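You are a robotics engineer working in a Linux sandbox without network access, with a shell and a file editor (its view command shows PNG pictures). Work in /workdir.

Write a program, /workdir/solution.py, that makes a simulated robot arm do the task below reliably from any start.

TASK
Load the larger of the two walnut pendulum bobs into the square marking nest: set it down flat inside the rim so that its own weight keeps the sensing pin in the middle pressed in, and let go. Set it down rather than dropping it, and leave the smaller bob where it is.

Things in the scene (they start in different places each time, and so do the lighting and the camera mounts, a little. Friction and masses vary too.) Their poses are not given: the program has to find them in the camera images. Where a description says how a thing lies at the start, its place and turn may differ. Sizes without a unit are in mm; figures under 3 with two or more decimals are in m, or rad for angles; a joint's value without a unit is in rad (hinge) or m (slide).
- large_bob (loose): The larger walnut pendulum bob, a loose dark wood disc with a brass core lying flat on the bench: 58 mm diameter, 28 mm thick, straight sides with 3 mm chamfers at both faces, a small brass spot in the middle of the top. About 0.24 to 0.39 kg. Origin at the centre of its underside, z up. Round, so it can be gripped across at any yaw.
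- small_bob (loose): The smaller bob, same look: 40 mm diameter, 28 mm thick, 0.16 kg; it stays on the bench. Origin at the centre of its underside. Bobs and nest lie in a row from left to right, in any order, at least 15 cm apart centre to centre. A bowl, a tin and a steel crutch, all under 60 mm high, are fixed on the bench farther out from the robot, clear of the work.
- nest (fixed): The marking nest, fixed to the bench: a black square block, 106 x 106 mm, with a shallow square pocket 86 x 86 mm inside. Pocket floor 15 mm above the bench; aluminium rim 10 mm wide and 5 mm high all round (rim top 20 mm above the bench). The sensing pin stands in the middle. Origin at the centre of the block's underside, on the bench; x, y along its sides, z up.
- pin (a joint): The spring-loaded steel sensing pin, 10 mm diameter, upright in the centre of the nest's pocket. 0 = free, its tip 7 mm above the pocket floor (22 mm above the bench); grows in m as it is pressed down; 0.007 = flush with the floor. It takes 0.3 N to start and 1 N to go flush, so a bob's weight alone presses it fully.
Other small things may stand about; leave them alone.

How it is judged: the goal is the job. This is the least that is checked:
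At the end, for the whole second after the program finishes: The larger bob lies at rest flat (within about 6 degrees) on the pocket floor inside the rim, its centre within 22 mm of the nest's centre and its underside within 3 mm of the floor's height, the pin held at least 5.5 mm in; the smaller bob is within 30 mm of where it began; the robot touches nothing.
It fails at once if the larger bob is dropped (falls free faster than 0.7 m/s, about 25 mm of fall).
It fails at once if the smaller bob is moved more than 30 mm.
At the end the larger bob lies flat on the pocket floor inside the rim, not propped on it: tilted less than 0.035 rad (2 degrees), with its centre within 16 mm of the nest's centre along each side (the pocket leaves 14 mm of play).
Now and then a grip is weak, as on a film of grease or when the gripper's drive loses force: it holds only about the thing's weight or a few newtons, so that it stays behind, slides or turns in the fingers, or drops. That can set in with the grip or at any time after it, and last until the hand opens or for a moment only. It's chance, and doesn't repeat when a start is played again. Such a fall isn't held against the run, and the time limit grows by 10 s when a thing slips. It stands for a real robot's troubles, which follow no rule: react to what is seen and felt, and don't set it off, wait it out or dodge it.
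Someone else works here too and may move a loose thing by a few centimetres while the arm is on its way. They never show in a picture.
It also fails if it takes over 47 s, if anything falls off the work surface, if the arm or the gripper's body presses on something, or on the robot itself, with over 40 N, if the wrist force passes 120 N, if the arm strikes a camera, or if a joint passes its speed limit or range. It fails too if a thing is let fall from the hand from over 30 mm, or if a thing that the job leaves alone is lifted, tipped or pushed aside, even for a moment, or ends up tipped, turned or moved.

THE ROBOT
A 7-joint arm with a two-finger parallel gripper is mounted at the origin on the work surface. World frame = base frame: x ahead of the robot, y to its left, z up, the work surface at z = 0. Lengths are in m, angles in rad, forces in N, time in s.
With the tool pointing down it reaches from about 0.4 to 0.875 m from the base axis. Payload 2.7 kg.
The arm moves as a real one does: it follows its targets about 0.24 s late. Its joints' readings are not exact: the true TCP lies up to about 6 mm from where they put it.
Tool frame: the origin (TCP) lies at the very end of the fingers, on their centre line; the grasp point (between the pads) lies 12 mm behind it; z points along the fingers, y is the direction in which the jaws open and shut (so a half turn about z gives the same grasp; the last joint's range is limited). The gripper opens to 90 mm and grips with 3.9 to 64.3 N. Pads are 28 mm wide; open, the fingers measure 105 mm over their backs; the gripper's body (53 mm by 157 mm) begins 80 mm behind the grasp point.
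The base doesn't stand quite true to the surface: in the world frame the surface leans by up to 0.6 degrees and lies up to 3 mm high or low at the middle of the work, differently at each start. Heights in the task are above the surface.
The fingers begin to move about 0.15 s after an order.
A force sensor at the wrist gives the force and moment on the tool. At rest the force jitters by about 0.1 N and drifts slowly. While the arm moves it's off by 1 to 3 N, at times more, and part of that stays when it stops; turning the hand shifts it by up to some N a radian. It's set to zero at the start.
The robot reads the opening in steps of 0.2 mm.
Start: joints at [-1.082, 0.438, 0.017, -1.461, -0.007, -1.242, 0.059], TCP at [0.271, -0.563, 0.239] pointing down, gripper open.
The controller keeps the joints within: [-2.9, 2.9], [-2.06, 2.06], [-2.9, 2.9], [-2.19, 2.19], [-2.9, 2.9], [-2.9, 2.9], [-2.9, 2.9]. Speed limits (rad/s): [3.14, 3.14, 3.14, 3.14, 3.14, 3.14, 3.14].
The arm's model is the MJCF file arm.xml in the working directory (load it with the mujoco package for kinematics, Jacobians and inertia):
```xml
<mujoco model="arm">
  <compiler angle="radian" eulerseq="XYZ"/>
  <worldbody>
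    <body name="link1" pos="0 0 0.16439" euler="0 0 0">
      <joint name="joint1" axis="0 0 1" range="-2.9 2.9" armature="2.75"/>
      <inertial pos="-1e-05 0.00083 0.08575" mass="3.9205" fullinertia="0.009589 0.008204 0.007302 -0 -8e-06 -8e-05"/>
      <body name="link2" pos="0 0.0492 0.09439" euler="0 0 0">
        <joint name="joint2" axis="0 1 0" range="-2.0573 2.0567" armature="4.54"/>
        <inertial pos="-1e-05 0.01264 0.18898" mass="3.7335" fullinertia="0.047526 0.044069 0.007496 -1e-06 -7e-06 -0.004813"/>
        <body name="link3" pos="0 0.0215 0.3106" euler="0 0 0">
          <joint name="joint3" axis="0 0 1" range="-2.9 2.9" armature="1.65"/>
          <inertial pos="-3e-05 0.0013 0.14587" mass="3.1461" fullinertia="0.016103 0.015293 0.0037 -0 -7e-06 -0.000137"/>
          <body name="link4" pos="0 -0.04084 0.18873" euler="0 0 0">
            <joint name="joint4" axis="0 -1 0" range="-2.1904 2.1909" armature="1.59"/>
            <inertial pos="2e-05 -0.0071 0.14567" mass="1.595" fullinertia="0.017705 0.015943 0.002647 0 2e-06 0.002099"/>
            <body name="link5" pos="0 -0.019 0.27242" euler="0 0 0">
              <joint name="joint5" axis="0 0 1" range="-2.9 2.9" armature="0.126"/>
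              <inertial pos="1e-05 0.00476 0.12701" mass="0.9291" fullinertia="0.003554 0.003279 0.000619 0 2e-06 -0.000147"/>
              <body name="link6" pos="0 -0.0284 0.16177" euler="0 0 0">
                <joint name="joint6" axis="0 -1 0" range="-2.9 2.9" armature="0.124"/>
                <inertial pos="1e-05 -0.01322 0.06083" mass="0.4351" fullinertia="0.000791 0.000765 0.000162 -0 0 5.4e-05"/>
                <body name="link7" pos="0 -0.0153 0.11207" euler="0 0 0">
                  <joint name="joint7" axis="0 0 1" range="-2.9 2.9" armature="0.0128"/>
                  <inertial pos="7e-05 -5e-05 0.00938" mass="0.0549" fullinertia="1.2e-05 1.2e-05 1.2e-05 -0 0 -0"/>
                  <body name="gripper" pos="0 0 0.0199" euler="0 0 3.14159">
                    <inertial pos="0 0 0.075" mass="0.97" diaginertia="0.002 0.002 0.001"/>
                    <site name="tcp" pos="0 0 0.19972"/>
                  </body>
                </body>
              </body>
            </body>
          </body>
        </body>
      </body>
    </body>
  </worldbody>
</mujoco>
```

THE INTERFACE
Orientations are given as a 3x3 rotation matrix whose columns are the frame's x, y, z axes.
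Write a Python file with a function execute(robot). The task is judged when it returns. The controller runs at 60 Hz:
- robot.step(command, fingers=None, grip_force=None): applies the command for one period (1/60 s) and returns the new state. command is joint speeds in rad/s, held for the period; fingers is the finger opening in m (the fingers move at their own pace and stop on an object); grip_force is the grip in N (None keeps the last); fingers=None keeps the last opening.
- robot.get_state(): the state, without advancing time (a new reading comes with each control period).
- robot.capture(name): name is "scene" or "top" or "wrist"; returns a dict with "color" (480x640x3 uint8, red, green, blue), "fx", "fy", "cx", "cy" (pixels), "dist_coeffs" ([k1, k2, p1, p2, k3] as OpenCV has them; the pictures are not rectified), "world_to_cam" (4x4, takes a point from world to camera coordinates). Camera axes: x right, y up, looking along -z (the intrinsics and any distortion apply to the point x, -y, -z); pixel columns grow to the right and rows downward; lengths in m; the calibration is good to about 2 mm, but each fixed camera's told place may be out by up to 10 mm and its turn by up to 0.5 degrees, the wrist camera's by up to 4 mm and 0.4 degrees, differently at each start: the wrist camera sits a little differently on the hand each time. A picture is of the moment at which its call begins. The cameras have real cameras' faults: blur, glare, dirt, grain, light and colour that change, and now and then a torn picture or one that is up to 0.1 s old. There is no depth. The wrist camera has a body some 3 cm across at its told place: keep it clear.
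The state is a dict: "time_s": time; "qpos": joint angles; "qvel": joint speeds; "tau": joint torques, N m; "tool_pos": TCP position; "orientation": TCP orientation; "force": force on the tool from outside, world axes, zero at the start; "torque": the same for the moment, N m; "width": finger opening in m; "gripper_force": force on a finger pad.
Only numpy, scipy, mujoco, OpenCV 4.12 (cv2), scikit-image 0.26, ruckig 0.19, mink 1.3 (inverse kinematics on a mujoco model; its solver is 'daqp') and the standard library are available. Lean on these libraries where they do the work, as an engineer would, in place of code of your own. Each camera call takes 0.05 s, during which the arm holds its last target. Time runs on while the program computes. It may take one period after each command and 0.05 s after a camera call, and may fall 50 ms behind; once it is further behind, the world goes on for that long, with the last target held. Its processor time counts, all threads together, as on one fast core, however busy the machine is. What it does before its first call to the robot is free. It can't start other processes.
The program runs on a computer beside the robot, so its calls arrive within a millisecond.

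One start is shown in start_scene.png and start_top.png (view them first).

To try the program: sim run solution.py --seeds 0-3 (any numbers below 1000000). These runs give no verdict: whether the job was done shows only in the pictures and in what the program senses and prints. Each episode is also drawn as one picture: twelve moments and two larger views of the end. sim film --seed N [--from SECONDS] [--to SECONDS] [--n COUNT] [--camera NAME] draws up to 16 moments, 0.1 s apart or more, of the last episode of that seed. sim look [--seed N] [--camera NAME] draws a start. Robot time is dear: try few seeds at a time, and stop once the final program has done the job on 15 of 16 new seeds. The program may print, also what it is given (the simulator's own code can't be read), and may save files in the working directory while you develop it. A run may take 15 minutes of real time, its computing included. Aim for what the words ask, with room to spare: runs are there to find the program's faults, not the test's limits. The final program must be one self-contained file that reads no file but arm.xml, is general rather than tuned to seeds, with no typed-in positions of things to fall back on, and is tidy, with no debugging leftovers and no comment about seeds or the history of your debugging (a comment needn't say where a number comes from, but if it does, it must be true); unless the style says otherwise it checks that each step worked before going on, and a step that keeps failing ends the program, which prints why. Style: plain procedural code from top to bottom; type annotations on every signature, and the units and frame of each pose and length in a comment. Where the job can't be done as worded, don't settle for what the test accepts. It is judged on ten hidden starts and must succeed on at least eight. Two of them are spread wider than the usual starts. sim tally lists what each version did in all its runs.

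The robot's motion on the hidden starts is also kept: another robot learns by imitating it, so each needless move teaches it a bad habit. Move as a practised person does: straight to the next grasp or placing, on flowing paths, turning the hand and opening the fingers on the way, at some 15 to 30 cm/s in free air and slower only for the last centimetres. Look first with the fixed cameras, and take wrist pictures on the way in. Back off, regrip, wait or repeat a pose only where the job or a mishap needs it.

View /workdir/start_scene.png

View /workdir/start_top.png

```bash
cd /workdir; ls -la; sim --help; sim run --help; sim look --help; sim film --help; nproc
```

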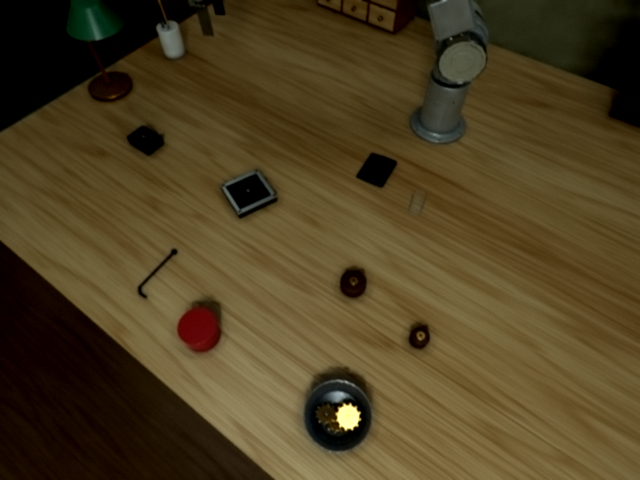

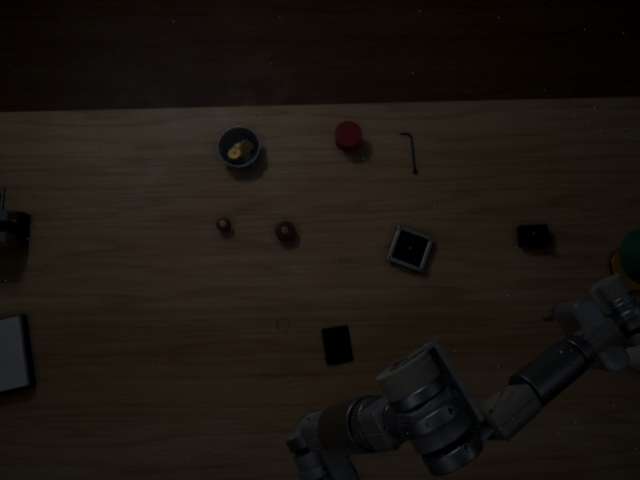

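```text
total 616
drwxr-xr-x  3 agent agent   4096 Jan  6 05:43 .
drwxr-xr-x 23 root  root    4096 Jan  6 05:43 ..
-rw-r--r--  1 agent agent   2395 Jan  1  1970 arm.xml
drwxr-xr-x  2 agent agent   4096 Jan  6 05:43 pics
-rw-r--r--  1 agent agent 338897 Jan  1  1970 start_scene.png
-rw-r--r--  1 agent agent 272484 Jan  1  1970 start_top.png
usage: sim [-h] {run,look,film,tally} ...

positional arguments:
  {run,look,film,tally}

options:
  -h, --help            show this help message and exit
usage: sim run [-h] [--seeds SEEDS] [--film] program

positional arguments:
  program

options:
  -h, --help     show this help message and exit
  --seeds SEEDS
  --film
usage: sim look [-h] [--seed SEED] [--camera CAMERA]

options:
  -h, --help       show this help message and exit
  --seed SEED
  --camera CAMERA
usage: sim film [-h] [--seed SEED] [--from START] [--to STOP] [--n N]
                [--camera CAMERA]

options:
  -h, --help       show this help message and exit
  --seed SEED
  --from START
  --to STOP
  --n N
  --camera CAMERA
4
```

```bash
cd /workdir; for s in 0 1 2 3; do sim look --seed $s; done; sim look --seed 1 --camera wrist; sim look --seed 1 --camera top; ls -la pics; sim tally
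```

```text
picture: /workdir/pics/look_1.png
picture: /workdir/pics/look_2.png
picture: /workdir/pics/look_3.png
picture: /workdir/pics/look_4.png
picture: /workdir/pics/look_5.png
picture: /workdir/pics/look_6.png
total 2184
drwxr-xr-x 2 agent agent   4096 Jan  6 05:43 .
drwxr-xr-x 3 agent agent   4096 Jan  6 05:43 ..
-rw-r--r-- 1 agent agent 416434 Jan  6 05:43 look_1.png
-rw-r--r-- 1 agent agent 353840 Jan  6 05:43 look_2.png
-rw-r--r-- 1 agent agent 372555 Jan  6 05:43 look_3.png
-rw-r--r-- 1 agent agent 370854 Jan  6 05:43 look_4.png
-rw-r--r-- 1 agent agent 436272 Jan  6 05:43 look_5.png
-rw-r--r-- 1 agent agent 269228 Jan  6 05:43 look_6.png
no runs yet
```

```bash
cd /workdir; mkdir -p data; cat > grab.py <<'E'
import numpy as np, pickle, time, os
def execute(robot):
    d={'state':robot.get_state()}
    for k in range(2):
        for n in ('top','scene','wrist'):
            d[n,k]=robot.capture(n)
    i=len([f for f in os.listdir('data') if f.startswith('s')])
    pickle.dump(d,open('data/s%d_%d.pkl'%(time.time()*1000,os.getpid()),'wb'))
    np.set_printoptions(precision=4,suppress=True)
    for n in ('top','scene','wrist'):
        print(n,{k:v for k,v in d[n,0].items() if k!='color'})
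    print(d['state'])
E
sim run grab.py --seeds 0-1; ls data pics
```

View /workdir/pics/look_5.png

```text
seed 0: ran (1.6 s)
  peaks (forces smoothed over 0.04 s; joint_speed as a share of its limit): {'wrist_N': 0.02, 'joint_speed': 0.0}
  printed:
    top {'fx': 537.22, 'fy': 537.22, 'cx': 319.5, 'cy': 239.5, 'dist_coeffs': array([0., 0., 0., 0., 0.]), 'world_to_cam': array([[-0.0101, -0.9999, -0.005 , -0.017 ],
           [ 0.9833, -0.0109,  0.1815, -0.5421],
           [-0.1815, -0.0031,  0.9834, -1.428 ],
           [ 0.    ,  0.    ,  0.    ,  1.    ]])}
    scene {'fx': 426.4266666666666, 'fy': 426.4266666666666, 'cx': 319.5, 'cy': 239.5, 'dist_coeffs': array([-0.05,  0.06,  0.  ,  0.  ,  0.  ]), 'world_to_cam': array([[-0.542 ,  0.8402,  0.0151,  0.289 ],
           [-0.7088, -0.4668,  0.5288,  0.347 ],
           [ 0.4514,  0.2759,  0.8486, -1.2583],
           [ 0.    ,  0.    ,  0.    ,  1.    ]])}
    wrist {'fx': 463.71, 'fy': 463.77, 'cx': 320.42, 'cy': 239.98, 'dist_coeffs': array([ 0.0069, -0.0556, -0.0003,  0.0001,  0.0377]), 'world_to_cam': array([[-0.9013, -0.4333, -0.0001, -0.0093],
           [ 0.417 , -0.8673, -0.2719, -0.5662],
           [ 0.1177, -0.2451,  0.9623, -0.5929],
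           [ 0.    ,  0.    ,  0.    ,  1.    ]])}
    {'time_s': 0.0, 'qpos': array([-1.0819,  0.4392,  0.0166, -1.4623, -0.0073, -1.2418,  0.0585]), 'qvel': array([-0.002 , -0.0008, -0.0017,  0.0003,  0.0009,  0.0022,  0.0003]), 'tau': array([ -0.1072, -36.3972,  -1.0676,  11.4389,  -0.5615,   0.0036,
             0.0182]), 'tool_pos': array([ 0.2705, -0.563 ,  0.2376]), 'orientation': array([[ 0.4329, -0.9014, -0.0007],
           [-0.9014, -0.4329,  0.0016],
           [-0.0017, -0.0001, -1.    ]]), 'force': array([0., 0., 0.]), 'torque': array([-0.0023, -0.0015, -0.0035]), 'gripper_force': 0.0, 'width': 0.089535}
seed 1: ran (1.6 s)
  peaks (forces smoothed over 0.04 s; joint_speed as a share of its limit): {'wrist_N': 0.02, 'joint_speed': 0.0}
  printed:
    top {'fx': 537.22, 'fy': 537.22, 'cx': 319.5, 'cy': 239.5, 'dist_coeffs': array([0., 0., 0., 0., 0.]), 'world_to_cam': array([[-0.0198, -0.9998, -0.0075,  0.0105],
           [ 0.9835, -0.0208,  0.1799, -0.5328],
           [-0.1801, -0.0038,  0.9836, -1.4477],
           [ 0.    ,  0.    ,  0.    ,  1.    ]])}
    scene {'fx': 426.4266666666666, 'fy': 426.4266666666666, 'cx': 319.5, 'cy': 239.5, 'dist_coeffs': array([-0.05,  0.06,  0.  ,  0.  ,  0.  ]), 'world_to_cam': array([[-0.4972,  0.8676,  0.0103,  0.2613],
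           [-0.7276, -0.4234,  0.5398,  0.3729],
           [ 0.4727,  0.2609,  0.8417, -1.228 ],
           [ 0.    ,  0.    ,  0.    ,  1.    ]])}
    wrist {'fx': 463.71, 'fy': 463.77, 'cx': 320.42, 'cy': 239.98, 'dist_coeffs': array([ 0.0069, -0.0556, -0.0003,  0.0001,  0.0377]), 'world_to_cam': array([[-0.9013, -0.4333, -0.0001, -0.0093],
           [ 0.417 , -0.8673, -0.2719, -0.5662],
           [ 0.1177, -0.2451,  0.9623, -0.5929],
           [ 0.    ,  0.    ,  0.    ,  1.    ]])}
    {'time_s': 0.0, 'qpos': array([-1.0819,  0.4393,  0.0166, -1.4623, -0.0073, -1.2418,  0.0585]), 'qvel': array([-0.0017,  0.0002,  0.0024,  0.0018,  0.001 ,  0.0021,  0.0012]), 'tau': array([  0.1884, -36.4422,  -0.9318,  11.4533,  -0.5223,   0.0099,
             0.018 ]), 'tool_pos': array([ 0.2705, -0.563 ,  0.2376]), 'orientation': array([[ 0.4329, -0.9014, -0.0007],
           [-0.9014, -0.4329,  0.0015],
           [-0.0017, -0.0001, -1.    ]]), 'force': array([0., 0., 0.]), 'torque': array([ 0.0034, -0.0078,  0.0023]), 'gripper_force': 0.0, 'width': 0.089535}
2 run
data:
s1799214221220_1273.pkl
s1799214221257_1275.pkl

pics:
look_1.png
look_2.png
look_3.png
look_4.png
look_5.png
look_6.png
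```

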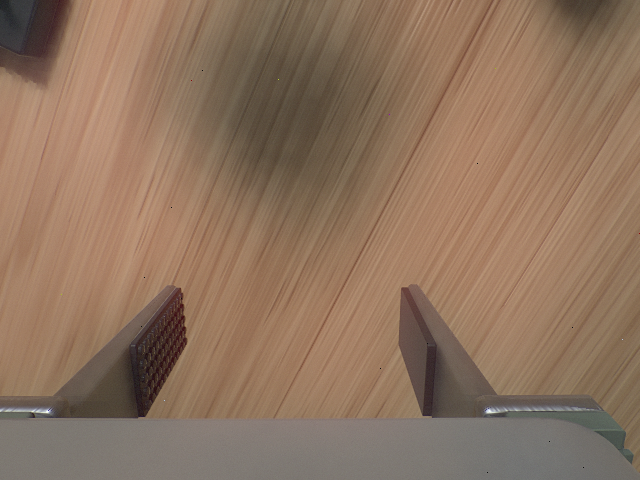

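```bash
cd /workdir; cat > grab.py <<'E'
import numpy as np, pickle, time, os
def execute(robot):
    d={'state':robot.get_state()}
    for n in ('top','scene'):
        d[n,0]=robot.capture(n)
    f='data/s%d_%d.pkl'%(time.time()*1000,os.getpid())
    pickle.dump(d,open(f,'wb'))
    print(f)
E
sim run grab.py --seeds 2-19 | grep -E "seed|data/" | paste - - | tee map.txt
cat > mont.py <<'E'
import pickle,glob,cv2,numpy as np
fs=sorted(glob.glob('data/s*.pkl'))
for n in ('top','scene'):
  for p in range(2):
    ims=[pickle.load(open(f,'rb'))[n,0]['color'] for f in fs[p*10:p*10+9]]
    M=np.vstack([np.hstack(ims[i*3:i*3+3]) for i in range(3)])
    cv2.imwrite(f'm_{n}{p}.png',M[...,::-1])
E
python mont.py
```

View /workdir/m_top0.png

View /workdir/m_scene0.png

View /workdir/m_top1.png

View /workdir/m_scene1.png

```text
seed 2: ran (1.4 s)	    data/s1799214236727_1916.pkl
seed 3: ran (1.4 s)	    data/s1799214236622_1918.pkl
seed 4: ran (1.4 s)	    data/s1799214237421_1917.pkl
seed 5: ran (1.4 s)	    data/s1799214237349_1921.pkl
seed 6: ran (1.4 s)	    data/s1799214238920_2241.pkl
seed 7: ran (1.4 s)	    data/s1799214238930_2287.pkl
seed 8: ran (1.4 s)	    data/s1799214239770_2350.pkl
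seed 9: ran (1.4 s)	    data/s1799214239733_2353.pkl
seed 10: ran (1.4 s)	    data/s1799214241374_2666.pkl
seed 11: ran (1.4 s)	    data/s1799214241274_2668.pkl
seed 12: ran (1.4 s)	    data/s1799214242215_2774.pkl
seed 13: ran (1.4 s)	    data/s1799214242351_2777.pkl
seed 14: ran (1.4 s)	    data/s1799214243541_3049.pkl
seed 15: ran (1.4 s)	    data/s1799214243651_3090.pkl
seed 16: ran (1.4 s)	    data/s1799214244820_3202.pkl
seed 17: ran (1.4 s)	    data/s1799214244794_3206.pkl
seed 18: ran (1.4 s)	    data/s1799214245710_3417.pkl
seed 19: ran (1.4 s)	    data/s1799214245737_3431.pkl
```

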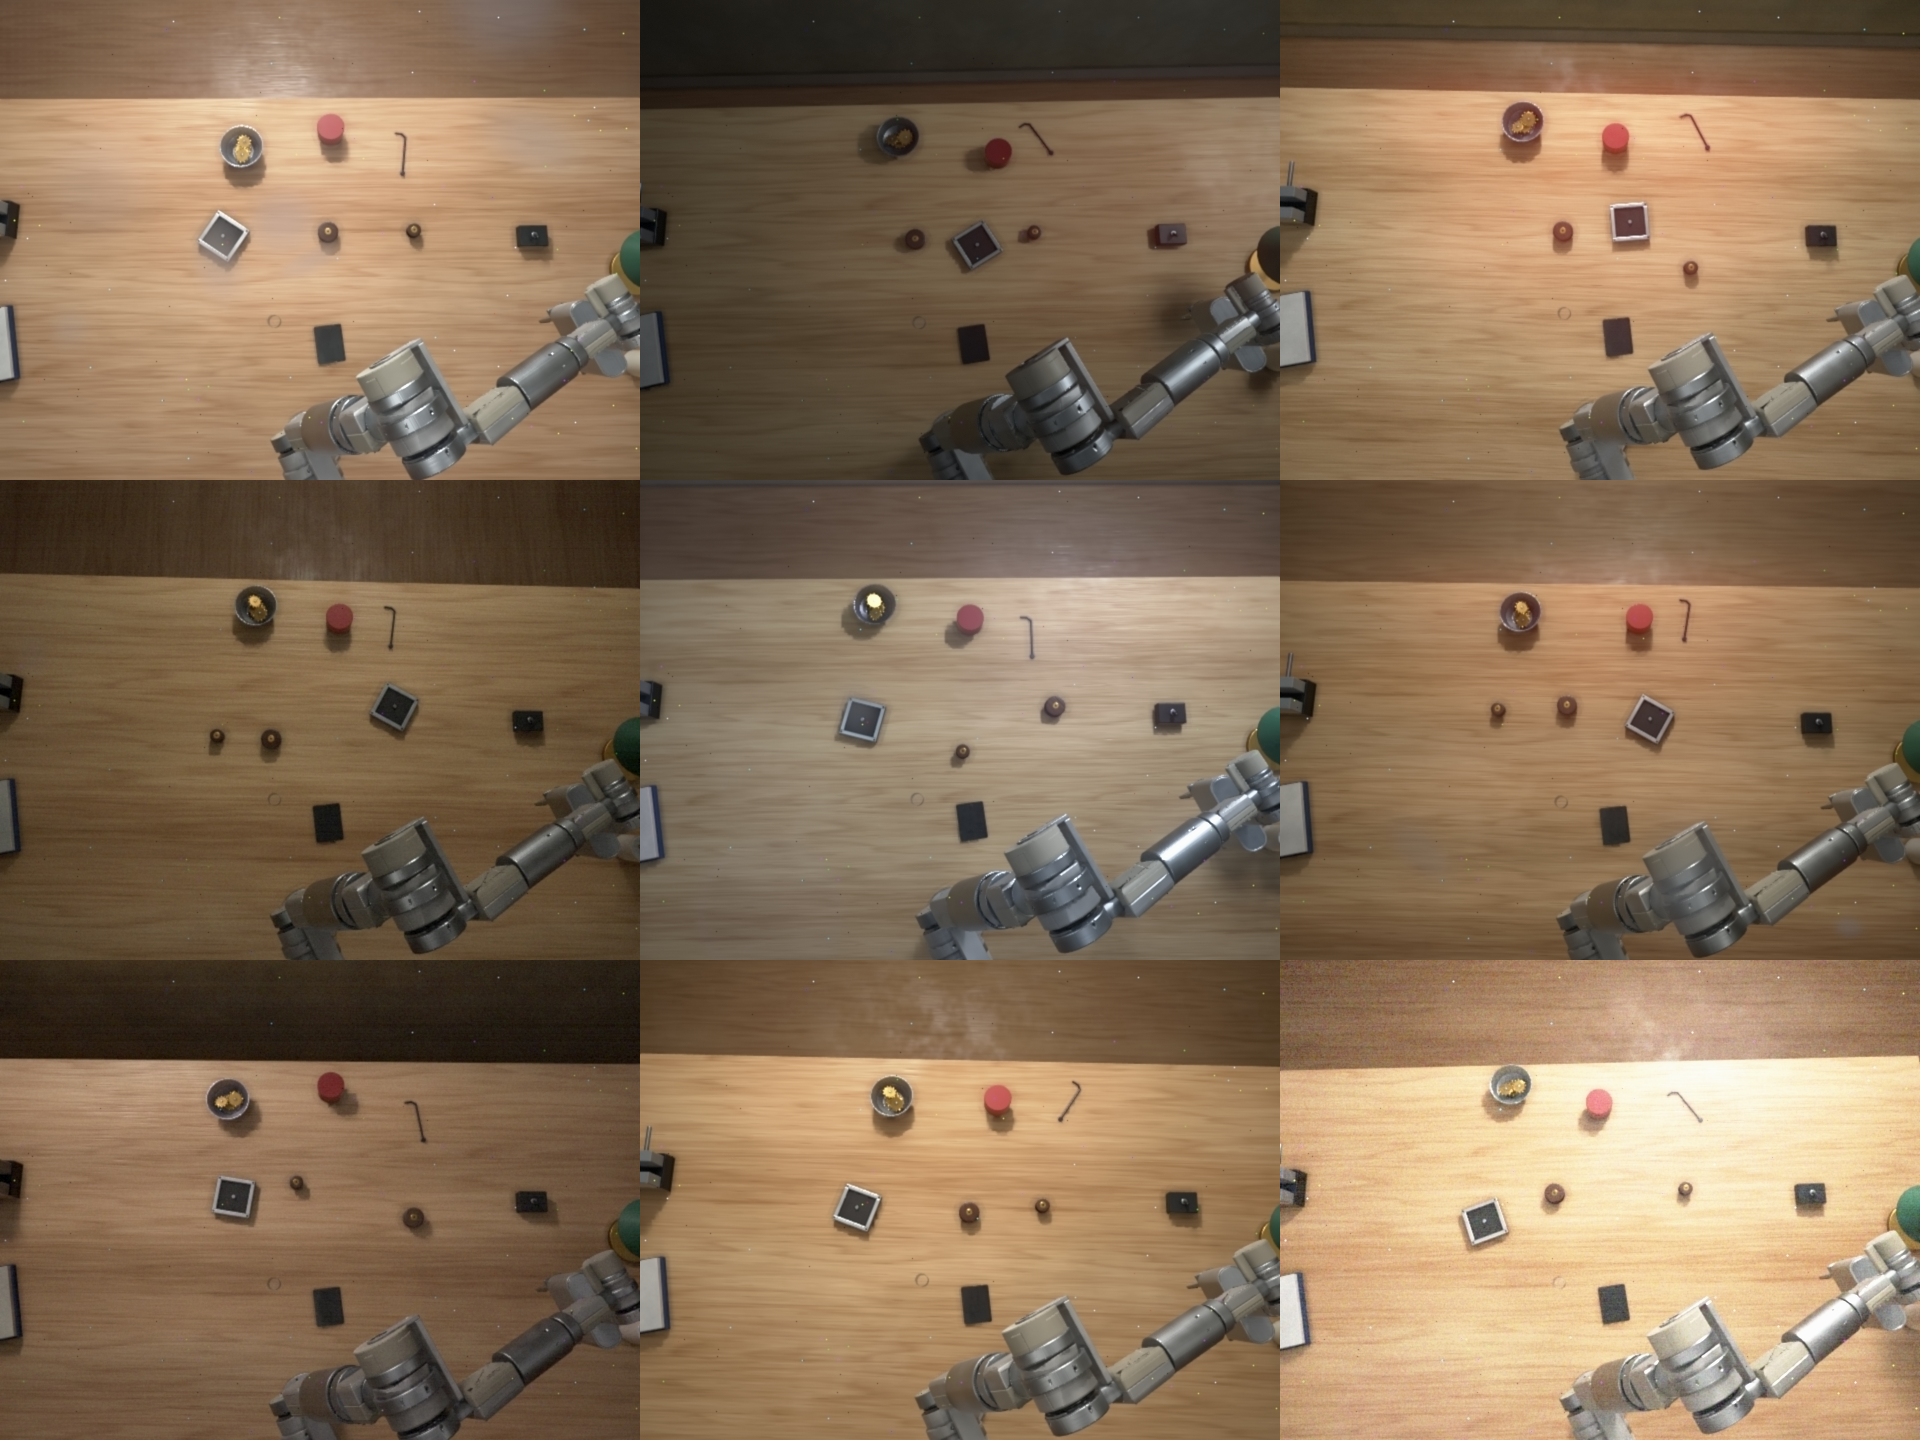

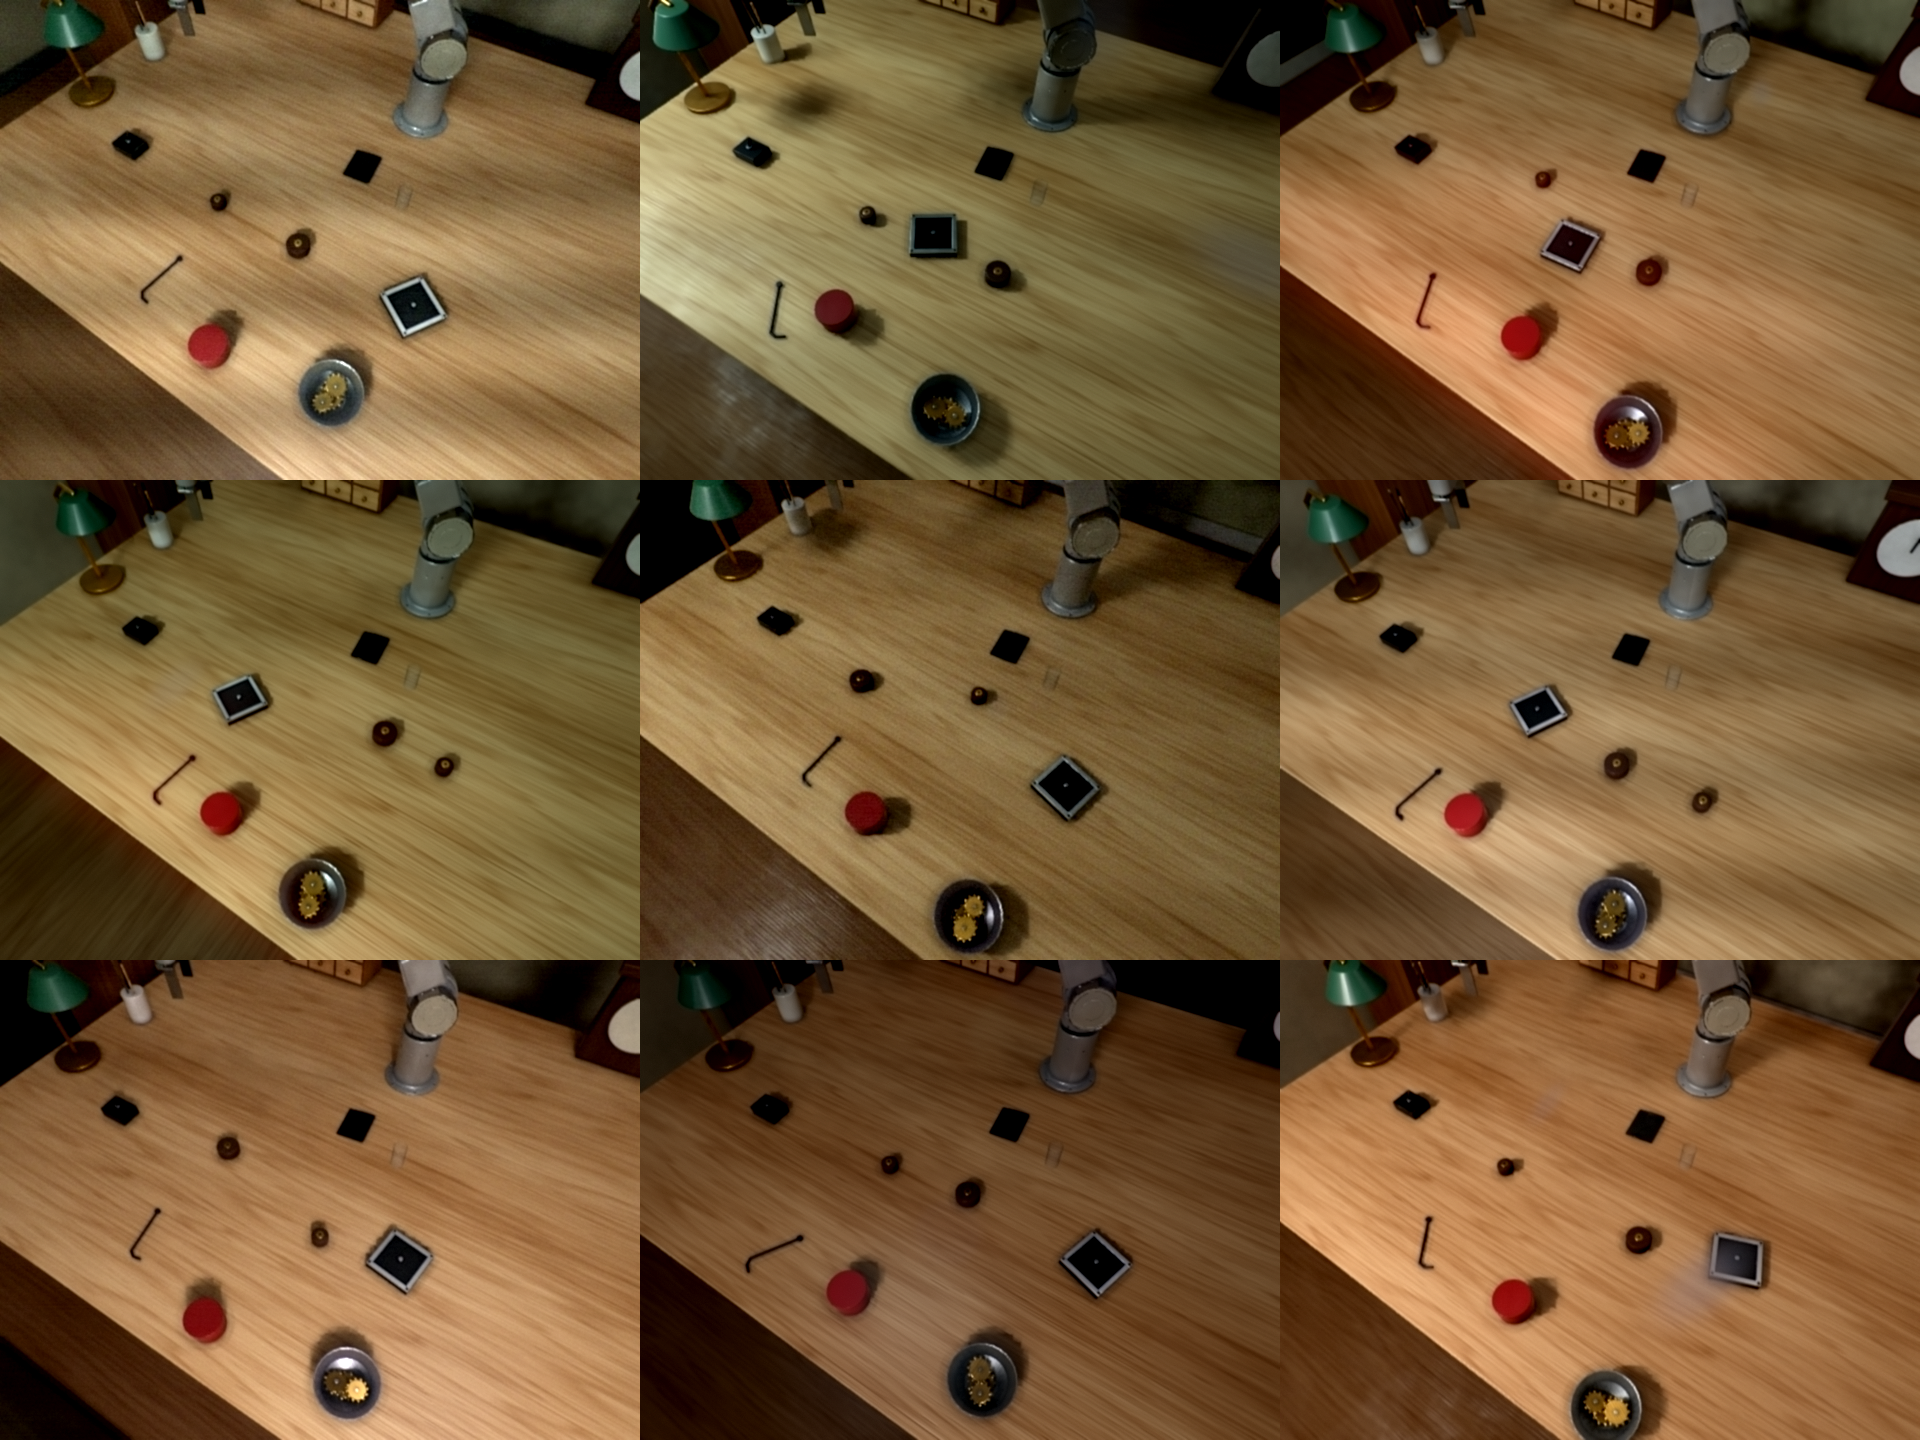

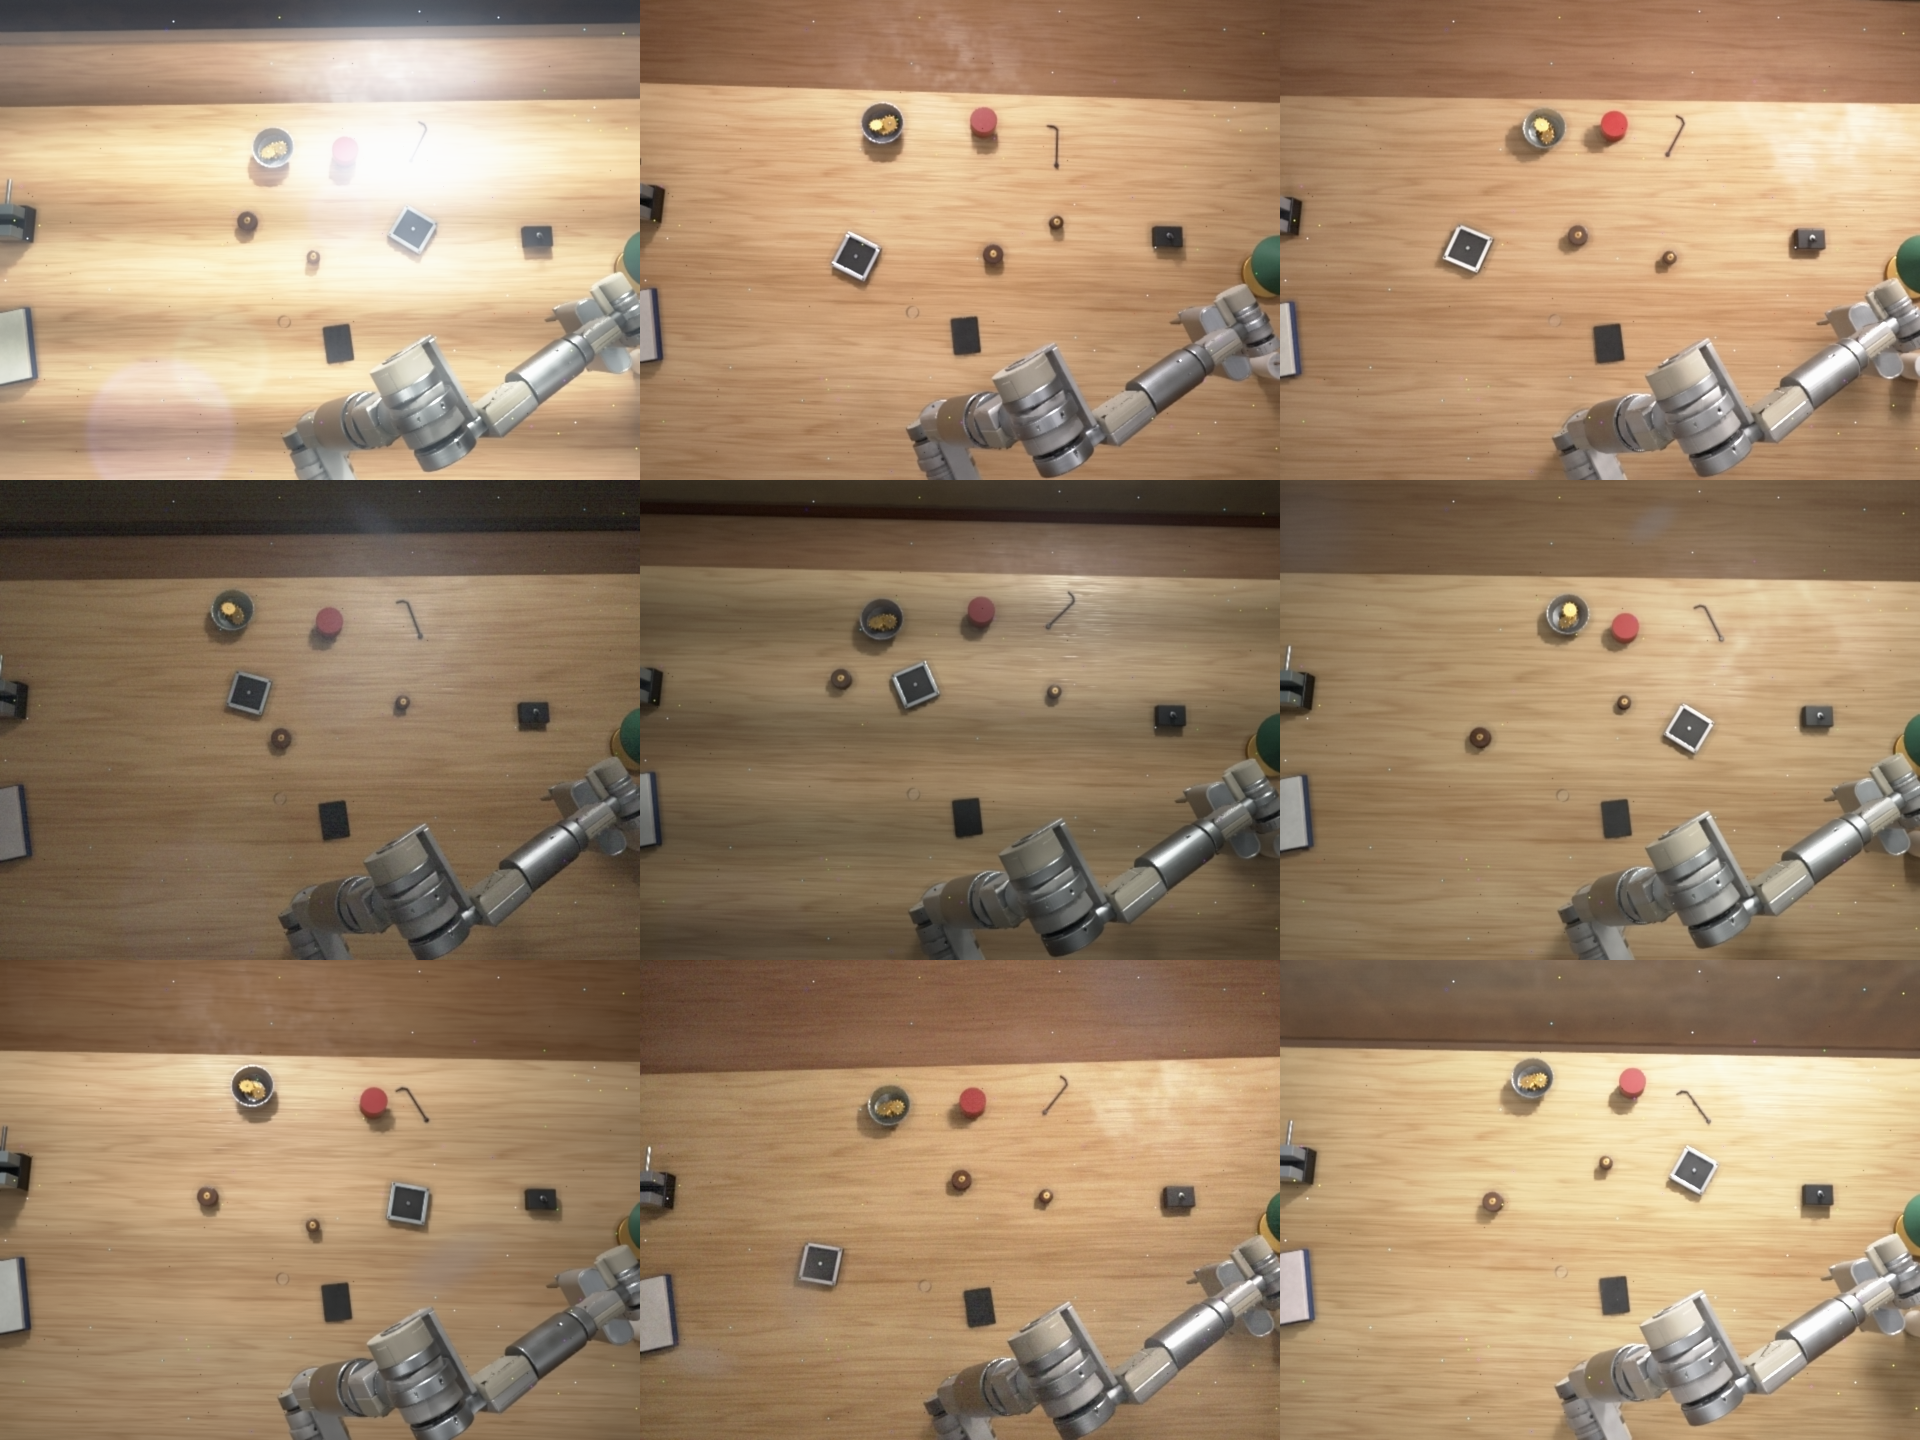

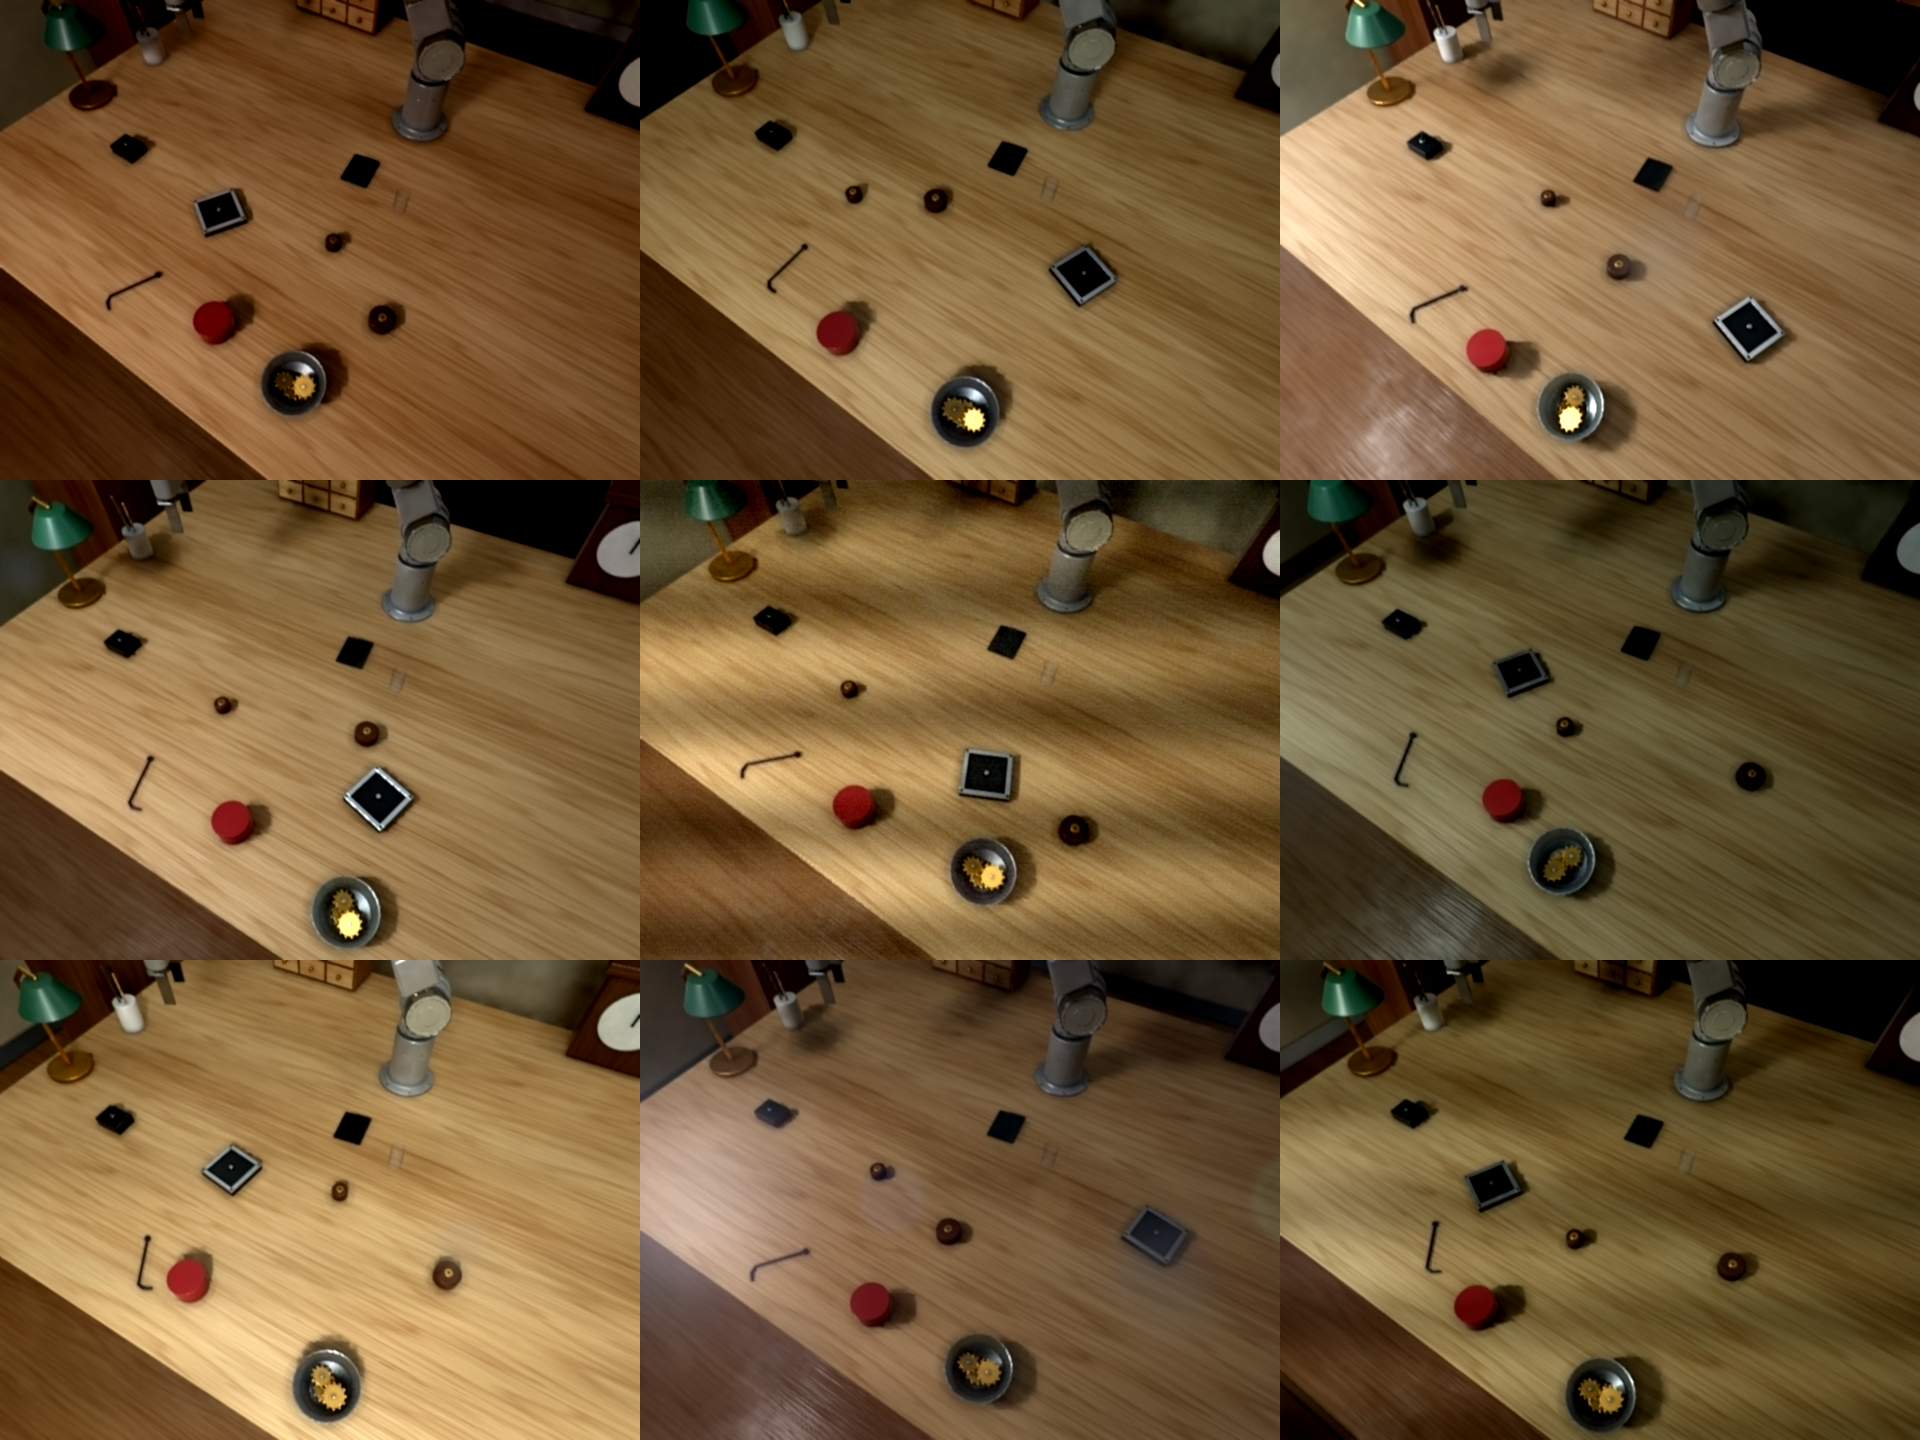

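```bash
cd /workdir; cat > v0.py <<'E'
import pickle,glob,cv2,numpy as np
def project(c,P):
    T=c['world_to_cam'];p=P@T[:3,:3].T+T[:3,3]
    x=p[...,0]/-p[...,2];y=p[...,1]/p[...,2]
    k1,k2,p1,p2,k3=c['dist_coeffs'];r=x*x+y*y;f=1+r*(k1+r*(k2+r*k3))
    return np.stack([c['fx']*(x*f+2*p1*x*y+p2*(r+2*x*x))+c['cx'],c['fy']*(y*f+p1*(r+2*y*y)+2*p2*x*y)+c['cy']],-1)
fs=sorted(glob.glob('data/s*.pkl'))
X,Y=np.meshgrid(np.arange(0.78,0.42,-.001),np.arange(.42,-.42,-.001),indexing='ij')
rows=[]
for f in [fs[i] for i in (1,3,10,17)]:
    d=pickle.load(open(f,'rb'));r=[]
    for n in('top','scene'):
        uv=project(d[n,0],np.stack([X,Y,X*0+.025],-1)).astype(np.float32)
        r.append(cv2.remap(d[n,0]['color'],uv,None,cv2.INTER_CUBIC))
    rows.append(np.hstack(r))
cv2.imwrite('m.png',np.vstack(rows)[...,::-1])
d=pickle.load(open(fs[0],'rb'));s=d['state']
T=np.eye(4);T[:3,:3]=s['orientation'];T[:3,3]=s['tool_pos']
np.set_printoptions(precision=4,suppress=True)
print(np.linalg.inv(T)@np.linalg.inv(d['wrist',0]['world_to_cam']))
for n in('top','scene'):print(np.linalg.inv(d[n,0]['world_to_cam'])[:3,3])
E
python v0.py
```

View /workdir/m.png

```text
[[ 0.0004  0.9628  0.2703  0.0812]
 [ 1.     -0.0004 -0.0001  0.0091]
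 [-0.      0.2703 -0.9628 -0.1791]
 [ 0.      0.      0.      1.    ]]
[ 0.2736 -0.0273  1.5026]
[0.9705 0.2664 0.8799]
```

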